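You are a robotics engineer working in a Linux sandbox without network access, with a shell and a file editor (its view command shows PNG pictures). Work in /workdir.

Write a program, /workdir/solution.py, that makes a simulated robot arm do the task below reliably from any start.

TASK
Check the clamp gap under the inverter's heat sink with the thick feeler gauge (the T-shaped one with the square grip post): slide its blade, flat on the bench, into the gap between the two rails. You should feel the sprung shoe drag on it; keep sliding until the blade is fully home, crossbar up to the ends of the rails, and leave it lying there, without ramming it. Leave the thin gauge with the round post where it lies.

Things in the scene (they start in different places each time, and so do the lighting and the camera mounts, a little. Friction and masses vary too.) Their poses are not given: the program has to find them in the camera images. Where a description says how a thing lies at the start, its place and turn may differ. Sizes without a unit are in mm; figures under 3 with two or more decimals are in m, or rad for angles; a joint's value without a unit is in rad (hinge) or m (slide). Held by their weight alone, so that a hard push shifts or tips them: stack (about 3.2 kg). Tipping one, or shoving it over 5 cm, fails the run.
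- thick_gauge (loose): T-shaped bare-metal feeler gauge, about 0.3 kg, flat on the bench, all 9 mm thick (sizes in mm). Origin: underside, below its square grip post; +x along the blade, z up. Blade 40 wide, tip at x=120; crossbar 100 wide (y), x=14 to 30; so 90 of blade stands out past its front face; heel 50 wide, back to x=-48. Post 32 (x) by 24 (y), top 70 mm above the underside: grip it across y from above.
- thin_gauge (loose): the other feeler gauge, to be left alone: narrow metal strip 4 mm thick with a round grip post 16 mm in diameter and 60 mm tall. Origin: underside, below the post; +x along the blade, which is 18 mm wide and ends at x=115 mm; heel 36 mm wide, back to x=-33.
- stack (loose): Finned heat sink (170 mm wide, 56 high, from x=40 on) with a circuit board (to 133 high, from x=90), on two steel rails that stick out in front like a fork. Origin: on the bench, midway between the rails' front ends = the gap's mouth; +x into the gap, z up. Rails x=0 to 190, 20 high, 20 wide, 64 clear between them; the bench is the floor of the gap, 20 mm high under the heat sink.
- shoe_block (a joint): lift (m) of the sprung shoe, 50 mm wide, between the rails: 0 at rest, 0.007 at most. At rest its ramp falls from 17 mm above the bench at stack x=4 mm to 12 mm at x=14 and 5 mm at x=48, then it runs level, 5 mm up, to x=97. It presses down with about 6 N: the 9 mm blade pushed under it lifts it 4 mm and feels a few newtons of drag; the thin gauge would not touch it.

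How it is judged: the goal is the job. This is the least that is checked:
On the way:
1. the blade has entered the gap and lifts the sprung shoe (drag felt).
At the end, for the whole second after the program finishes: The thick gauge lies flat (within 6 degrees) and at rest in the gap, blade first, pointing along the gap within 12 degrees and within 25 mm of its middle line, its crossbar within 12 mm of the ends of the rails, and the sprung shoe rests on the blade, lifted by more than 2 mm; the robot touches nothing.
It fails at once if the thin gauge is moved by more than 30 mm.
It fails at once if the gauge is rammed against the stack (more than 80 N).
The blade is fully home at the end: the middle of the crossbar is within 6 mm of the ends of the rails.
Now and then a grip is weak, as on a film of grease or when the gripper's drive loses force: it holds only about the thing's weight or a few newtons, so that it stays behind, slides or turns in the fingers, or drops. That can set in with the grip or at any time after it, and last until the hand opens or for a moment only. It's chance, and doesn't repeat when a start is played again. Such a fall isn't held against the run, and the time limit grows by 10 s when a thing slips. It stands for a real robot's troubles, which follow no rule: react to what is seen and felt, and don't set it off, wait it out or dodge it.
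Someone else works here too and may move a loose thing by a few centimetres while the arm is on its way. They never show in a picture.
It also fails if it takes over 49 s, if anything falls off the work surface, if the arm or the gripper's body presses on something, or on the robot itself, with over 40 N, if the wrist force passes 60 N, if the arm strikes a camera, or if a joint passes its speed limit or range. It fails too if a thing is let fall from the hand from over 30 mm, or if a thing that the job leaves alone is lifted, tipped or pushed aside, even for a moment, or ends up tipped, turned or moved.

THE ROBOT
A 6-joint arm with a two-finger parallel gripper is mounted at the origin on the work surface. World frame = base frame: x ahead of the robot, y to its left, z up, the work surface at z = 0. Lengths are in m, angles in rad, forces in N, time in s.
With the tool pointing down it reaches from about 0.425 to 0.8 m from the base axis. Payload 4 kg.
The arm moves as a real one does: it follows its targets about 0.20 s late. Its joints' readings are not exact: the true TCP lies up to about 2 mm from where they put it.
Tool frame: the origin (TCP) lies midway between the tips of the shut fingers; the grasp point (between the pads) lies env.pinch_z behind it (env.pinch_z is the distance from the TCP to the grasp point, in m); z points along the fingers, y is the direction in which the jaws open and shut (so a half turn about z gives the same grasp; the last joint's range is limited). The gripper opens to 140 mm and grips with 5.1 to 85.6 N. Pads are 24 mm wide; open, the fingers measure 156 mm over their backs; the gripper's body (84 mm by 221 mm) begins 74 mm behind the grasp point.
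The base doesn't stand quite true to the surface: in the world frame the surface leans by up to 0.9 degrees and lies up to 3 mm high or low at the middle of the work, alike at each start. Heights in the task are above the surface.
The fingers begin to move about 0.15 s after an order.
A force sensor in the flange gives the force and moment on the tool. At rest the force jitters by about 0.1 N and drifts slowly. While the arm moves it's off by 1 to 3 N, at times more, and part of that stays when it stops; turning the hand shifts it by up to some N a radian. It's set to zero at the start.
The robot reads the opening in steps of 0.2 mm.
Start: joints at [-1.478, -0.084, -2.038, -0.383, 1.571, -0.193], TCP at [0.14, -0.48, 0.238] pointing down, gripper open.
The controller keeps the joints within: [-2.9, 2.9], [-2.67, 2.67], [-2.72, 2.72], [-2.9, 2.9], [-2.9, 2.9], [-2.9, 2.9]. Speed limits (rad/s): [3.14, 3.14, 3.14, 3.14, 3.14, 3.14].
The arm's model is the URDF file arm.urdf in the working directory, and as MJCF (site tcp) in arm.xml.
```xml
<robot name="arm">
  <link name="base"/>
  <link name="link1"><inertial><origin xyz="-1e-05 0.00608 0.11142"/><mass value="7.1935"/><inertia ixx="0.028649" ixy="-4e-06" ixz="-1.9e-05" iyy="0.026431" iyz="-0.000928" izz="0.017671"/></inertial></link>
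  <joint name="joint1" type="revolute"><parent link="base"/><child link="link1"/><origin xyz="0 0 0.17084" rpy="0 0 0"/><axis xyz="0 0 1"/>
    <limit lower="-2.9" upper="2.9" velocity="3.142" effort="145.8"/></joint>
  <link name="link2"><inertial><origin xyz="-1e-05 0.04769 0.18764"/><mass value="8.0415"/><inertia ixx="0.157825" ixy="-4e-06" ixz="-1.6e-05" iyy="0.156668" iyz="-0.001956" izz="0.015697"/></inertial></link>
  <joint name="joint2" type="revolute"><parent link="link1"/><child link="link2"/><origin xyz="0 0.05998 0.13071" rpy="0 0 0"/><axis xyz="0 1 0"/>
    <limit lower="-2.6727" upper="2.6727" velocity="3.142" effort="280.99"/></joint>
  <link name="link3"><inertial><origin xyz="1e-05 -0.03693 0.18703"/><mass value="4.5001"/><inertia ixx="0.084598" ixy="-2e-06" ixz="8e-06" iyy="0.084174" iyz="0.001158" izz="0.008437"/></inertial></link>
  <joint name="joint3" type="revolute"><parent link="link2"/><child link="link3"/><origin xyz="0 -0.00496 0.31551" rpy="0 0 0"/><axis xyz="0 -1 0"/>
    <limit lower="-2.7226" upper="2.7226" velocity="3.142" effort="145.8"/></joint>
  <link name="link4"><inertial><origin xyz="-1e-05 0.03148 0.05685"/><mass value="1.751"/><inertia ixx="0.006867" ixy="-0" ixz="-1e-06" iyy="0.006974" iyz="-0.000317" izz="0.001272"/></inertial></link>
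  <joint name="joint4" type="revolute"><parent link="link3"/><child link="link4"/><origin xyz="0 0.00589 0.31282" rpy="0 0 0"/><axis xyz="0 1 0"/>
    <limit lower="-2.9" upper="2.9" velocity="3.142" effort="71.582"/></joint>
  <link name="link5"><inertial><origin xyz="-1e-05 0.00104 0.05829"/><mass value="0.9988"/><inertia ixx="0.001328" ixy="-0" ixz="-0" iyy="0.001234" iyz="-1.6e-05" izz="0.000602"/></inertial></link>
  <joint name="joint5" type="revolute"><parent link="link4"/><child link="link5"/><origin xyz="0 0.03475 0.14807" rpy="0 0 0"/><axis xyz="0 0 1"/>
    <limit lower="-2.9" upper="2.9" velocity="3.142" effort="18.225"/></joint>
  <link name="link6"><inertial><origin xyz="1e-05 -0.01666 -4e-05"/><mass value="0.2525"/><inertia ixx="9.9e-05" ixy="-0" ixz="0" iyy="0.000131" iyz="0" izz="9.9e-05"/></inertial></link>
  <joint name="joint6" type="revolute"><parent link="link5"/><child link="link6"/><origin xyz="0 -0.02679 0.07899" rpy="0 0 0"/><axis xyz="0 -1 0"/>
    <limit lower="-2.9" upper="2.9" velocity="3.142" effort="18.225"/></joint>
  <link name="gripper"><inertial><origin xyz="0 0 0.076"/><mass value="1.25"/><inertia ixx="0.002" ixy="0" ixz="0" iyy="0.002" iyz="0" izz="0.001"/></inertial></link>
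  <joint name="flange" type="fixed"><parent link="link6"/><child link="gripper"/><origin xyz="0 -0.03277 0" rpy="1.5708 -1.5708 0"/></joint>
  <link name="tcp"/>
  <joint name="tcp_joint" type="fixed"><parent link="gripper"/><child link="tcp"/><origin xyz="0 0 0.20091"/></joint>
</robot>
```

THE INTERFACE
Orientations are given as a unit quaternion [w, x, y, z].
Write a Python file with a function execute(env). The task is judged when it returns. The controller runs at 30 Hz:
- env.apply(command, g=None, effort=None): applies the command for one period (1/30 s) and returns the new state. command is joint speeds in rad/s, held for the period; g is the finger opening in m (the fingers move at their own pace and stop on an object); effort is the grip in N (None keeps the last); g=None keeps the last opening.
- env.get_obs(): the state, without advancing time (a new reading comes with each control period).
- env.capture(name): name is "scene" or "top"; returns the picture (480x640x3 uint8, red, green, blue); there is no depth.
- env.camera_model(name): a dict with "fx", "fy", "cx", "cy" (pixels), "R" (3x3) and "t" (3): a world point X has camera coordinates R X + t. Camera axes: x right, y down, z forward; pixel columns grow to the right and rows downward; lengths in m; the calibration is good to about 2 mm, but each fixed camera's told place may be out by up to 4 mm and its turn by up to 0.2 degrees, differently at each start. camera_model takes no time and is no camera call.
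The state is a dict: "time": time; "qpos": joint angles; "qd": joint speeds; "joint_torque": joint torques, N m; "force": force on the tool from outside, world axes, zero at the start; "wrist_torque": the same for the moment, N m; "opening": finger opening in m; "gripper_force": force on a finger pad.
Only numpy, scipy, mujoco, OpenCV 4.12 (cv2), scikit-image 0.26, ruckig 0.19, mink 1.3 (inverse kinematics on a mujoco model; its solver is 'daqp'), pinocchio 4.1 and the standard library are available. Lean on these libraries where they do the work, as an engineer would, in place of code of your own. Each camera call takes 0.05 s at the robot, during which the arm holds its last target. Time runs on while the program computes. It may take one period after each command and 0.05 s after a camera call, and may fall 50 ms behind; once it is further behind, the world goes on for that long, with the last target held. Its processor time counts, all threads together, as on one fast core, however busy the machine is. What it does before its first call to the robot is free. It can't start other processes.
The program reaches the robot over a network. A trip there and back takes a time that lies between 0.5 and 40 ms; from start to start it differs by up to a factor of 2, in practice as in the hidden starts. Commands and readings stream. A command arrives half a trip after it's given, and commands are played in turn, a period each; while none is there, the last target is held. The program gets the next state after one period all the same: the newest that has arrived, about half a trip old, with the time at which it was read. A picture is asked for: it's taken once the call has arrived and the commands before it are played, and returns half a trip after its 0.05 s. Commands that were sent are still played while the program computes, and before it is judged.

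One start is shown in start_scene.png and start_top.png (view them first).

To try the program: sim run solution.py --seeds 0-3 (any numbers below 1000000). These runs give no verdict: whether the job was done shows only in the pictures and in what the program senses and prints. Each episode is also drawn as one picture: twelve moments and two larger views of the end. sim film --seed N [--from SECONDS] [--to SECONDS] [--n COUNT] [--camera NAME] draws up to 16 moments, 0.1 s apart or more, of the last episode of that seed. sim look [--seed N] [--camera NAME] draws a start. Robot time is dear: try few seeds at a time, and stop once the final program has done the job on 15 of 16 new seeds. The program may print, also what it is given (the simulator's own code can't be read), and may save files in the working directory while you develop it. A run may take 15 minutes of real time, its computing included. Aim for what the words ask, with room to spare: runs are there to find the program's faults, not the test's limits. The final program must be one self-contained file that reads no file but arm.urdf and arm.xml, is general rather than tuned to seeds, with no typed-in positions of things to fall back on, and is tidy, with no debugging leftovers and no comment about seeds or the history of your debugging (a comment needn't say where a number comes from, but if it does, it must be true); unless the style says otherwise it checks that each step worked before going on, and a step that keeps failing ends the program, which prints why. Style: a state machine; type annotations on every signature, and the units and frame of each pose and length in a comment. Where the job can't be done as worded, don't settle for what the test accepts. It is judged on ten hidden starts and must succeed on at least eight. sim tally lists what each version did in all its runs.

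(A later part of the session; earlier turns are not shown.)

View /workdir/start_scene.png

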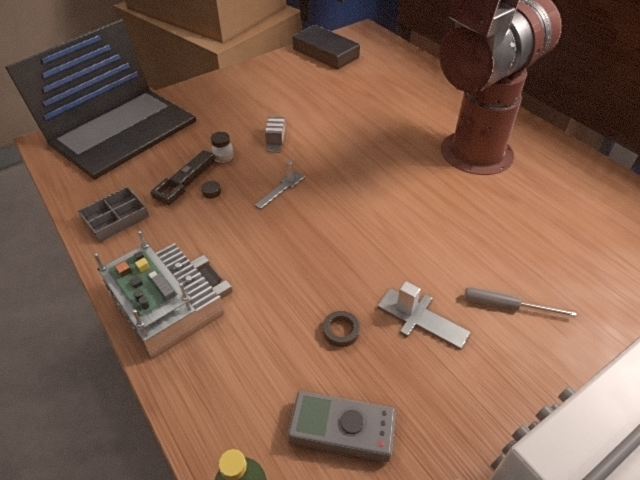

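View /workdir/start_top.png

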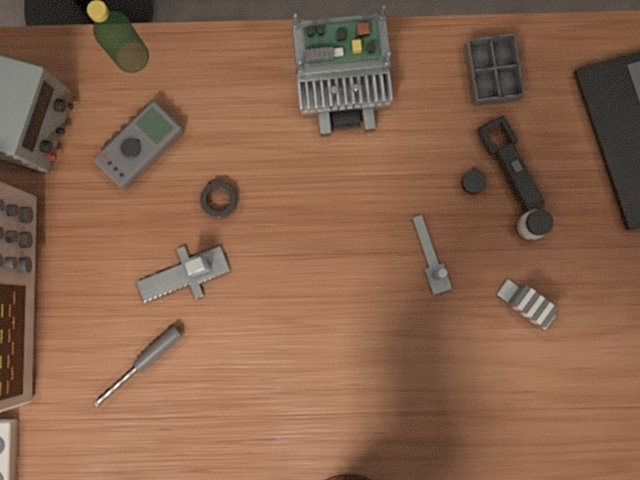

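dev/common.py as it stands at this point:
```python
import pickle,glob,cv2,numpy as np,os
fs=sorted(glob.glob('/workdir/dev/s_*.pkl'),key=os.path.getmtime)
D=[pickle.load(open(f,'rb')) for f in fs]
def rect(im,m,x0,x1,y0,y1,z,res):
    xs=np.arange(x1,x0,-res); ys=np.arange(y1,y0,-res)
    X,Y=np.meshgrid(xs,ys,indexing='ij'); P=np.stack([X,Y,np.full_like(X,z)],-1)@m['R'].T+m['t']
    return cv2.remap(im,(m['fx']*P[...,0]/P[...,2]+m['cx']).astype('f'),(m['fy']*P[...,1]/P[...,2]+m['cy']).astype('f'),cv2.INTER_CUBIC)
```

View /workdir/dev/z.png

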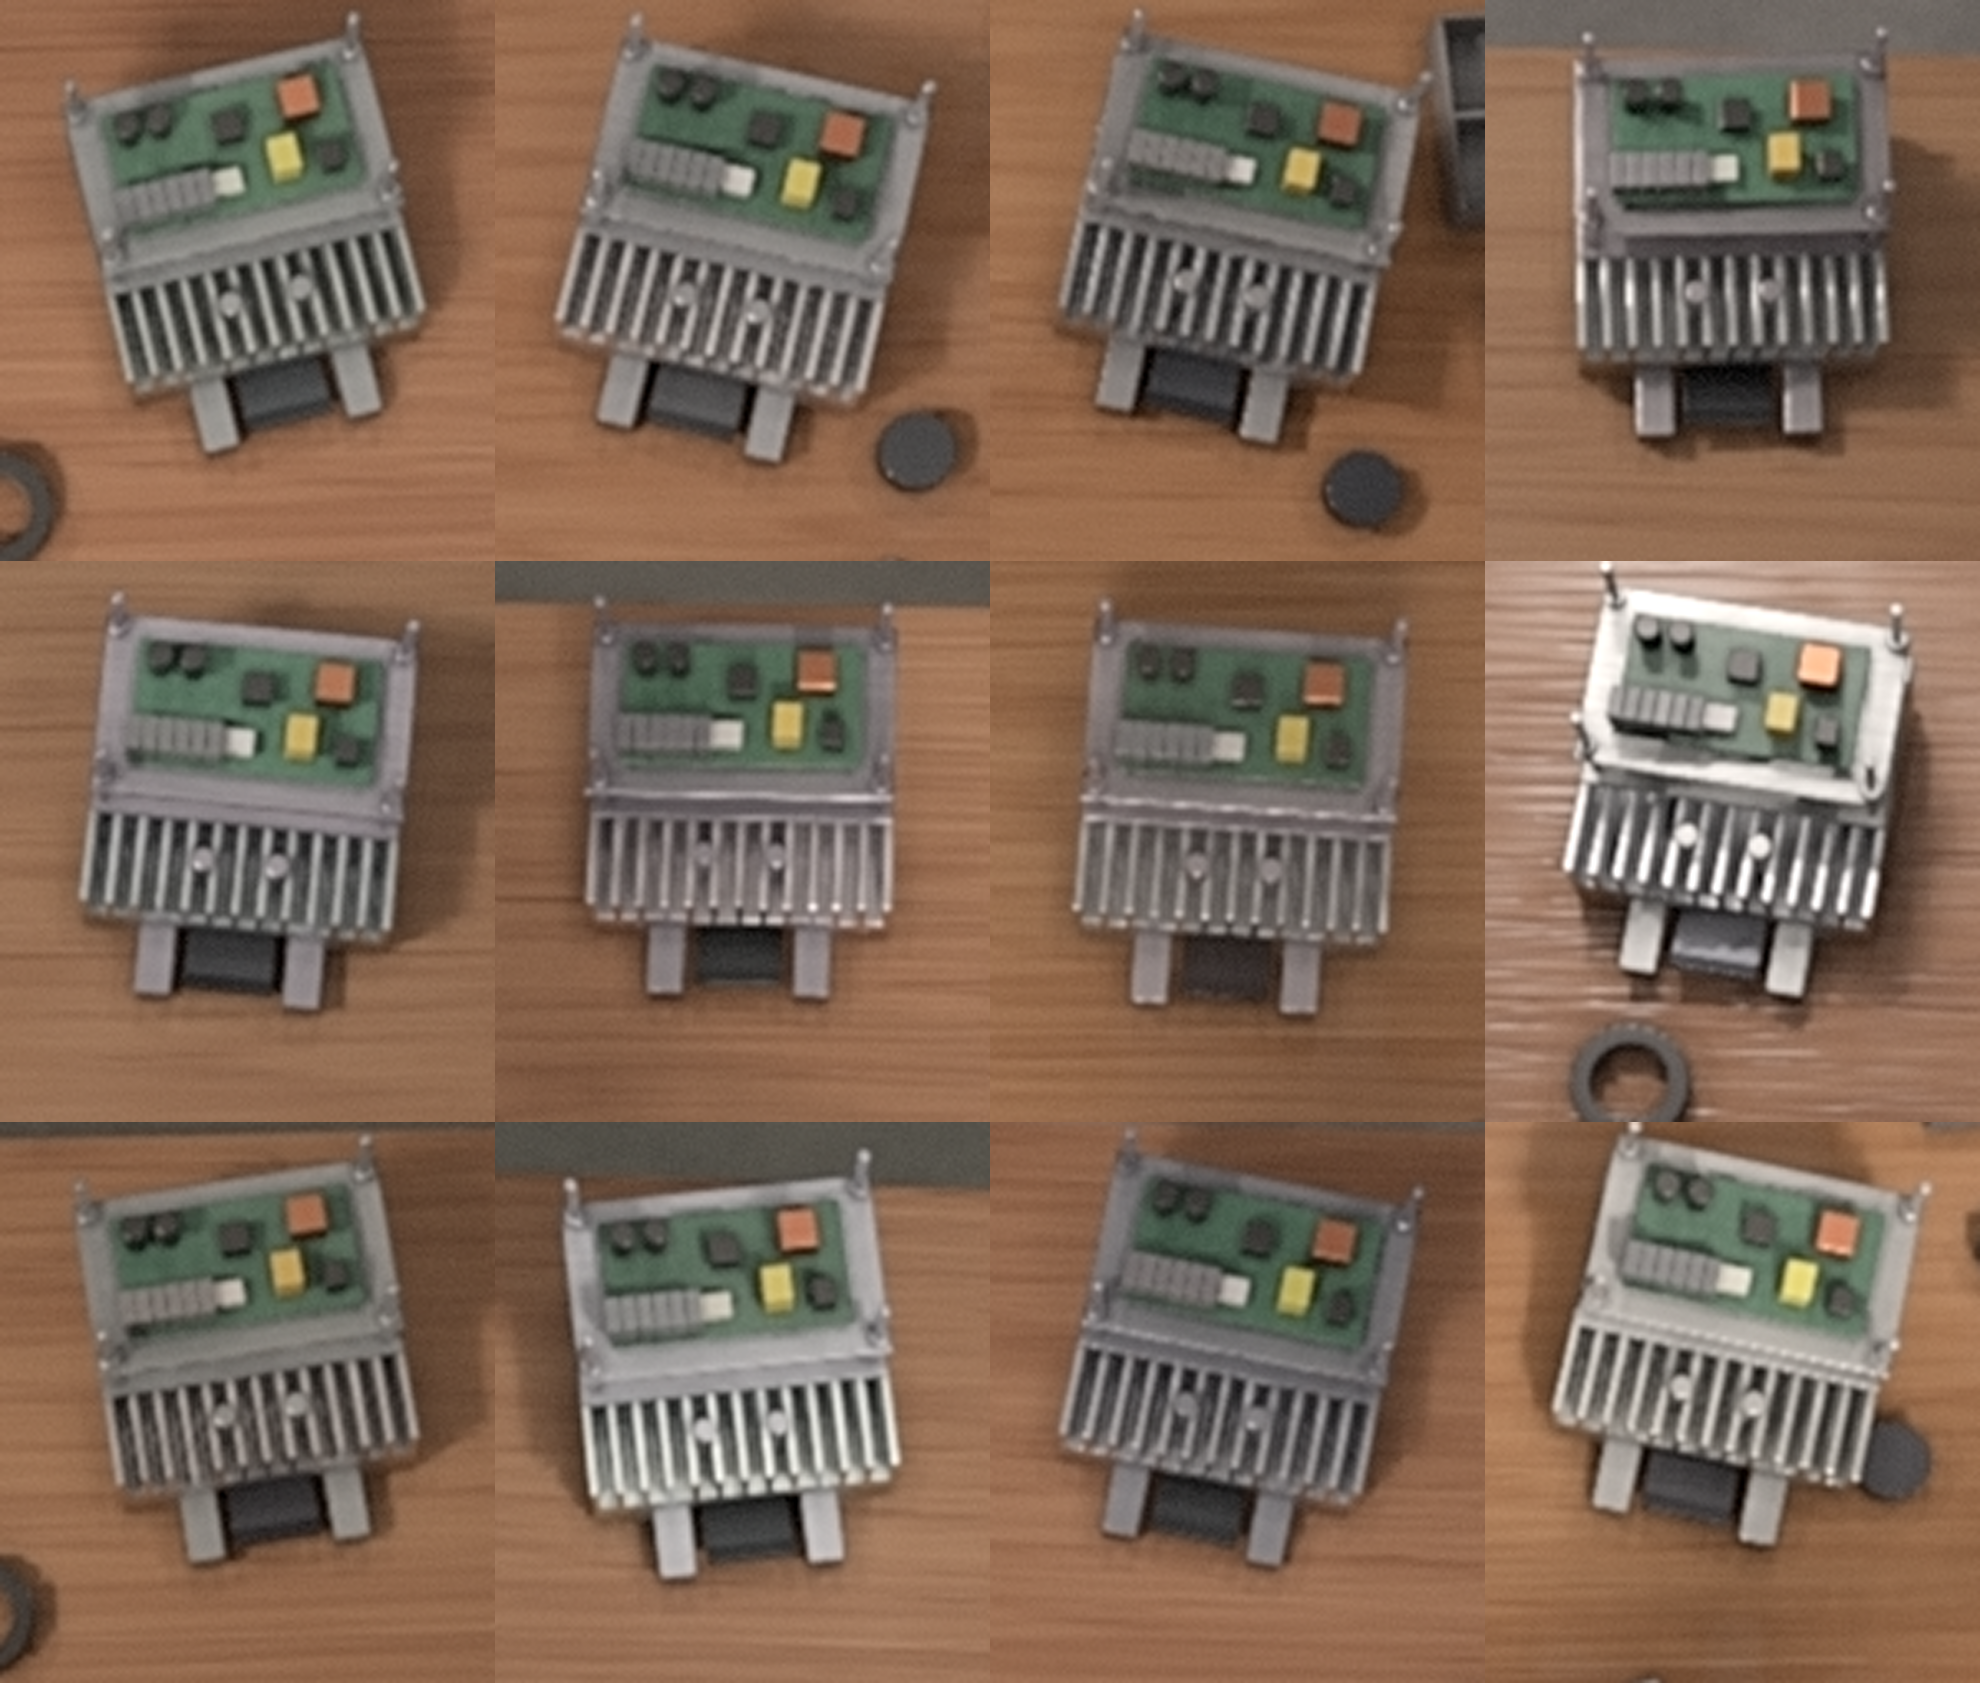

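```bash
cd /workdir; rm pics/look_*; mkdir -p dev/looks; time for s in $(seq 11 58); do p=$(sim look --seed $s --camera top | awk '{print $2}'); mv $p dev/looks/t_$s.png; done; python - <<'E'
import cv2,numpy as np
for k in range(2):
    o=[]
    for s in range(11+24*k,35+24*k):
        im=cv2.imread(f'dev/looks/t_{s}.png')[0:420,100:560].copy(); cv2.putText(im,str(s),(5,410),0,1,(255,255,255),2); o.append(cv2.resize(im,None,fx=.72,fy=.72,interpolation=cv2.INTER_AREA))
    cv2.imwrite(f'dev/l{k}.png',np.vstack([np.hstack(o[i:i+6]) for i in range(0,24,6)]))
E
```

View /workdir/dev/l0.png

View /workdir/dev/l1.png

```text

real	0m50.966s
user	0m1.080s
sys	0m0.240s
```

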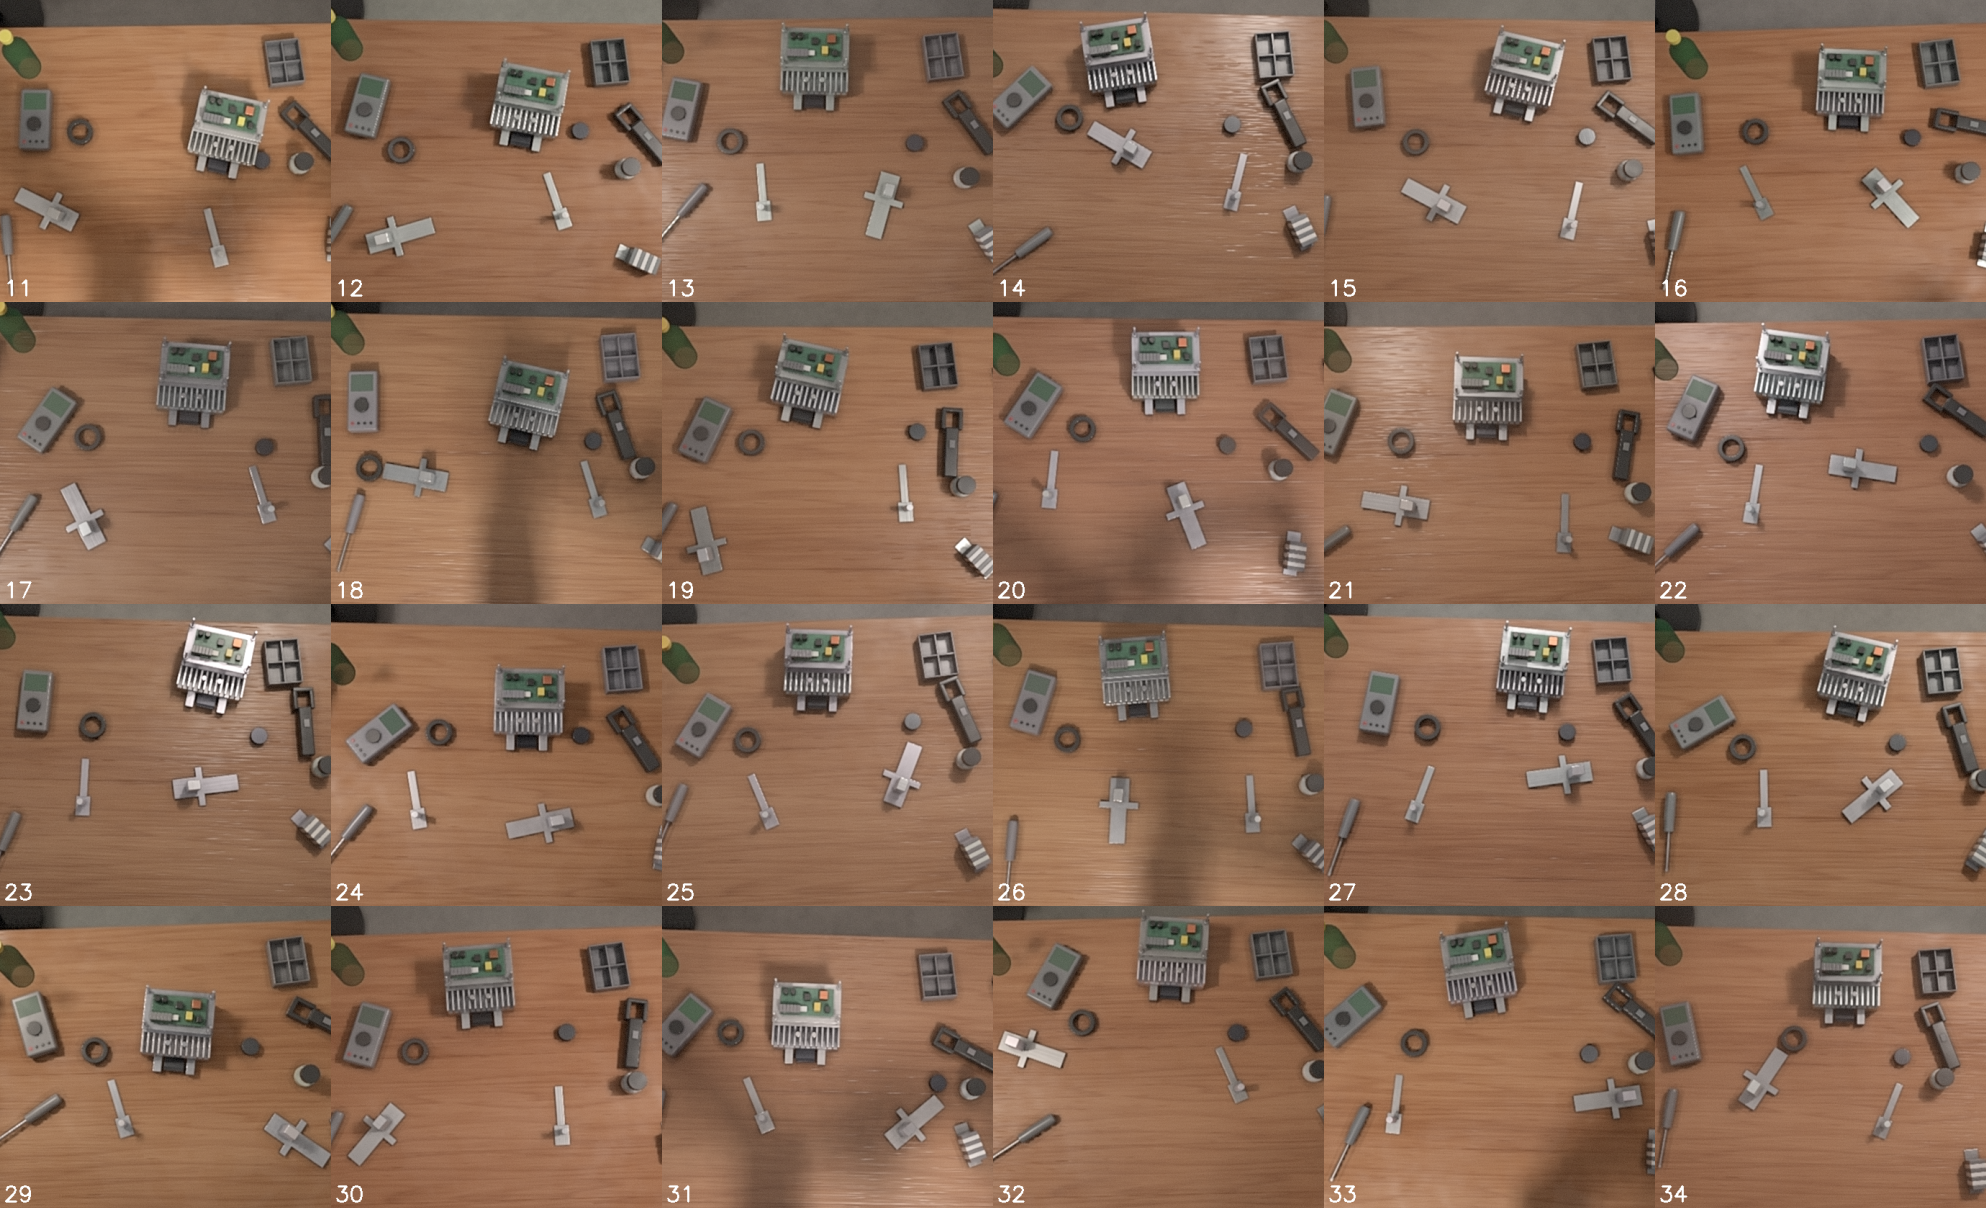

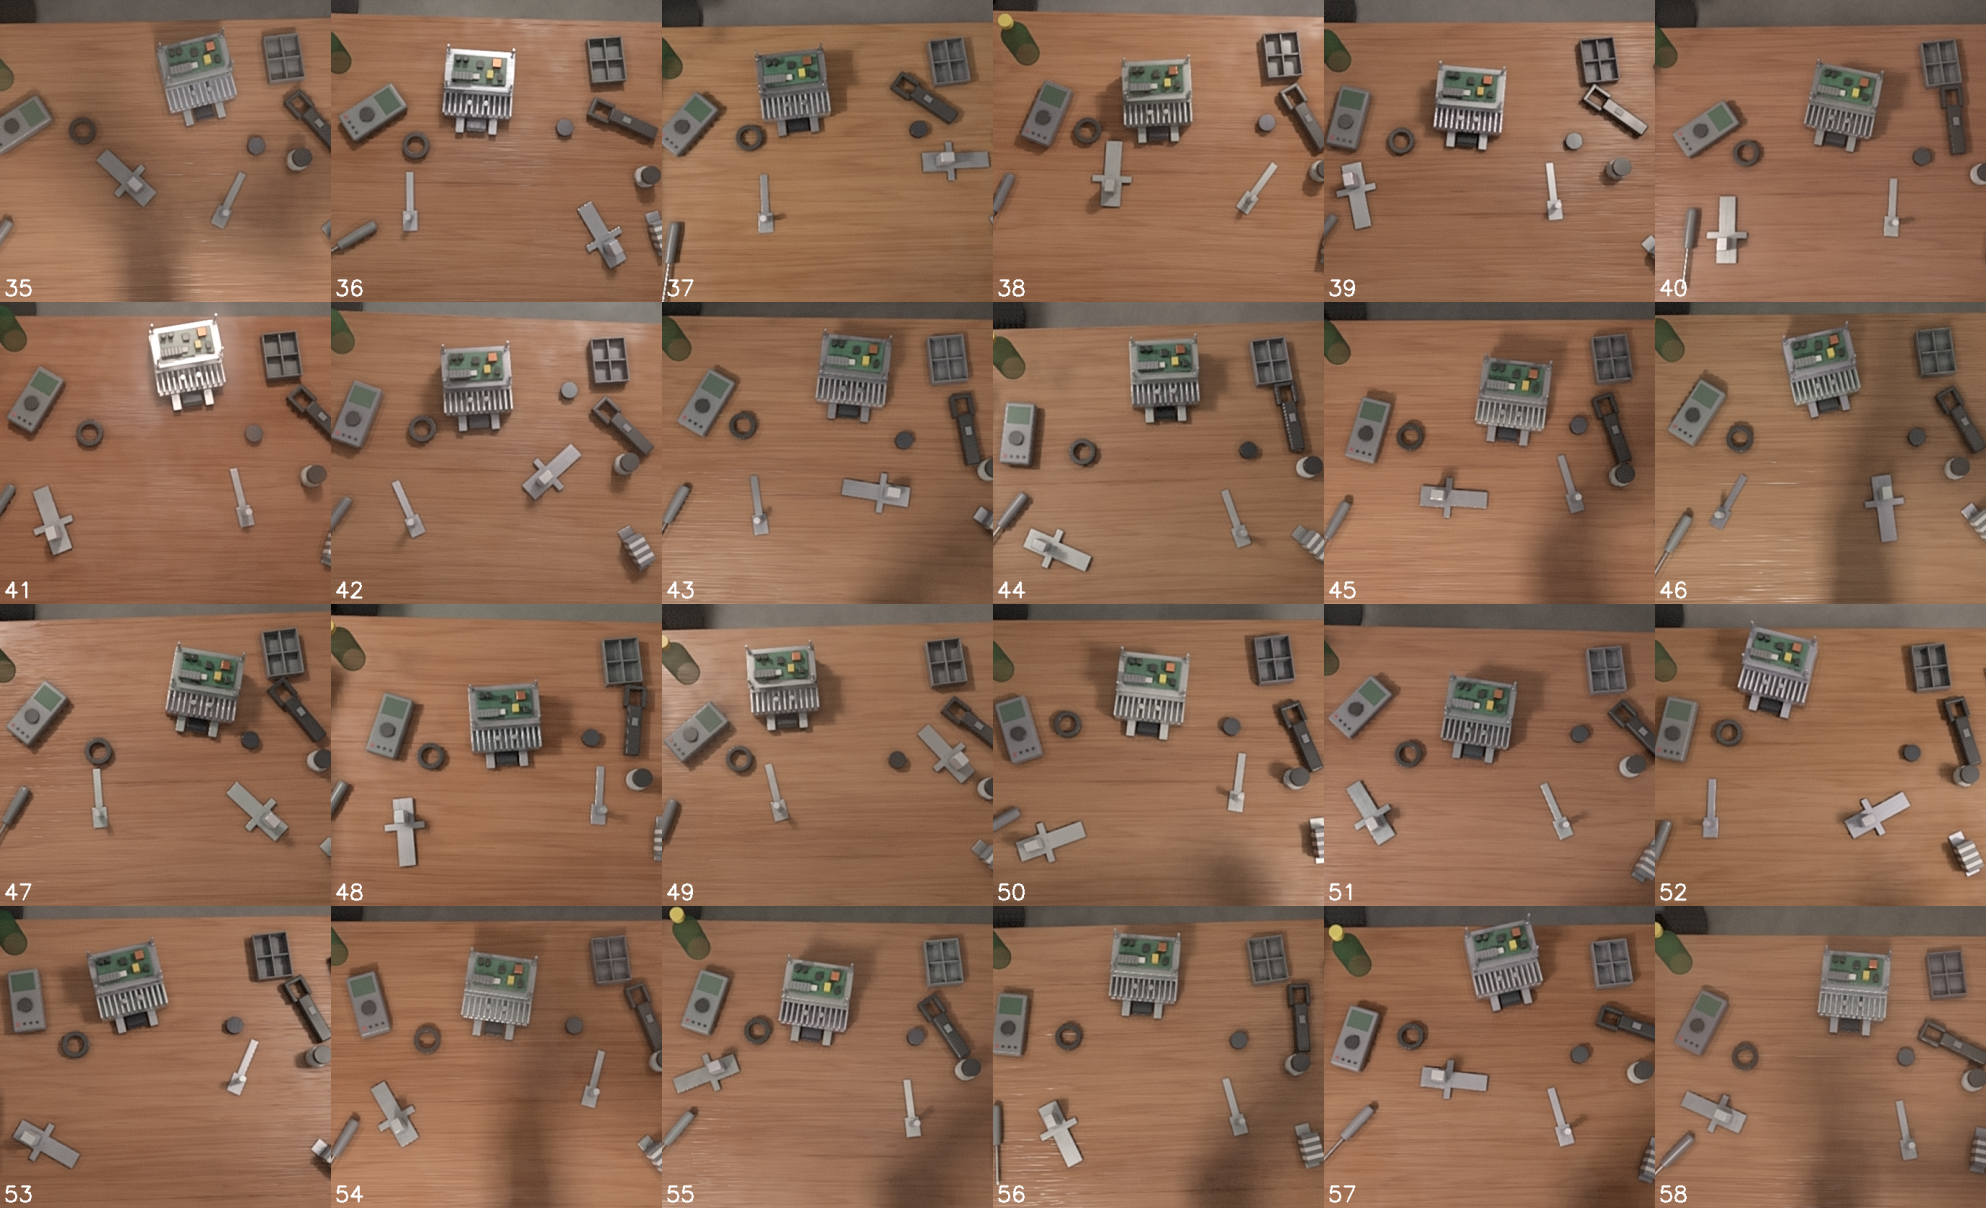

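```bash
cd /workdir; cat > dev/z2.py <<'E'
from common import *
def gray(im):
    f=cv2.GaussianBlur(im.astype('f'),(0,0),0.7)+6
    c=np.log(f[...,0])-0.7*np.log(f[...,1])-0.3*np.log(f[...,2])
    return c
o=[];o2=[]
for k in (0,3,5,7,9,11):
    d=D[k]
    for n,oo in (('top',o),('scene',o2)):
        c=gray(d[n][0]); oo.append(np.clip(255-c*420,0,255).astype('uint8'))
cv2.imwrite('dev/z.png',np.vstack([np.hstack(o[:3]),np.hstack(o[3:]),np.hstack(o2[:3]),np.hstack(o2[3:])]))
o=[]
for k,(u,v) in ((0,(240,180)),(4,(375,285)),(6,(410,300)),(8,(400,320)),(0,(200,285)),(4,(220,255)),(7,(230,320)),(11,(220,200))):
    im=D[k]['scene'][0][v-70:v+70,u-80:u+80]
    g=np.clip(255-gray(im)*420,0,255).astype('uint8')
    o.append(cv2.resize(np.vstack([im[:,:,::-1],np.dstack([g]*3)]),None,fx=3,fy=3,interpolation=cv2.INTER_CUBIC))
cv2.imwrite('dev/z2.png',np.vstack([np.hstack(o[:4]),np.hstack(o[4:])]))
E
python dev/z2.py
```

View /workdir/dev/z.png

View /workdir/dev/z2.png

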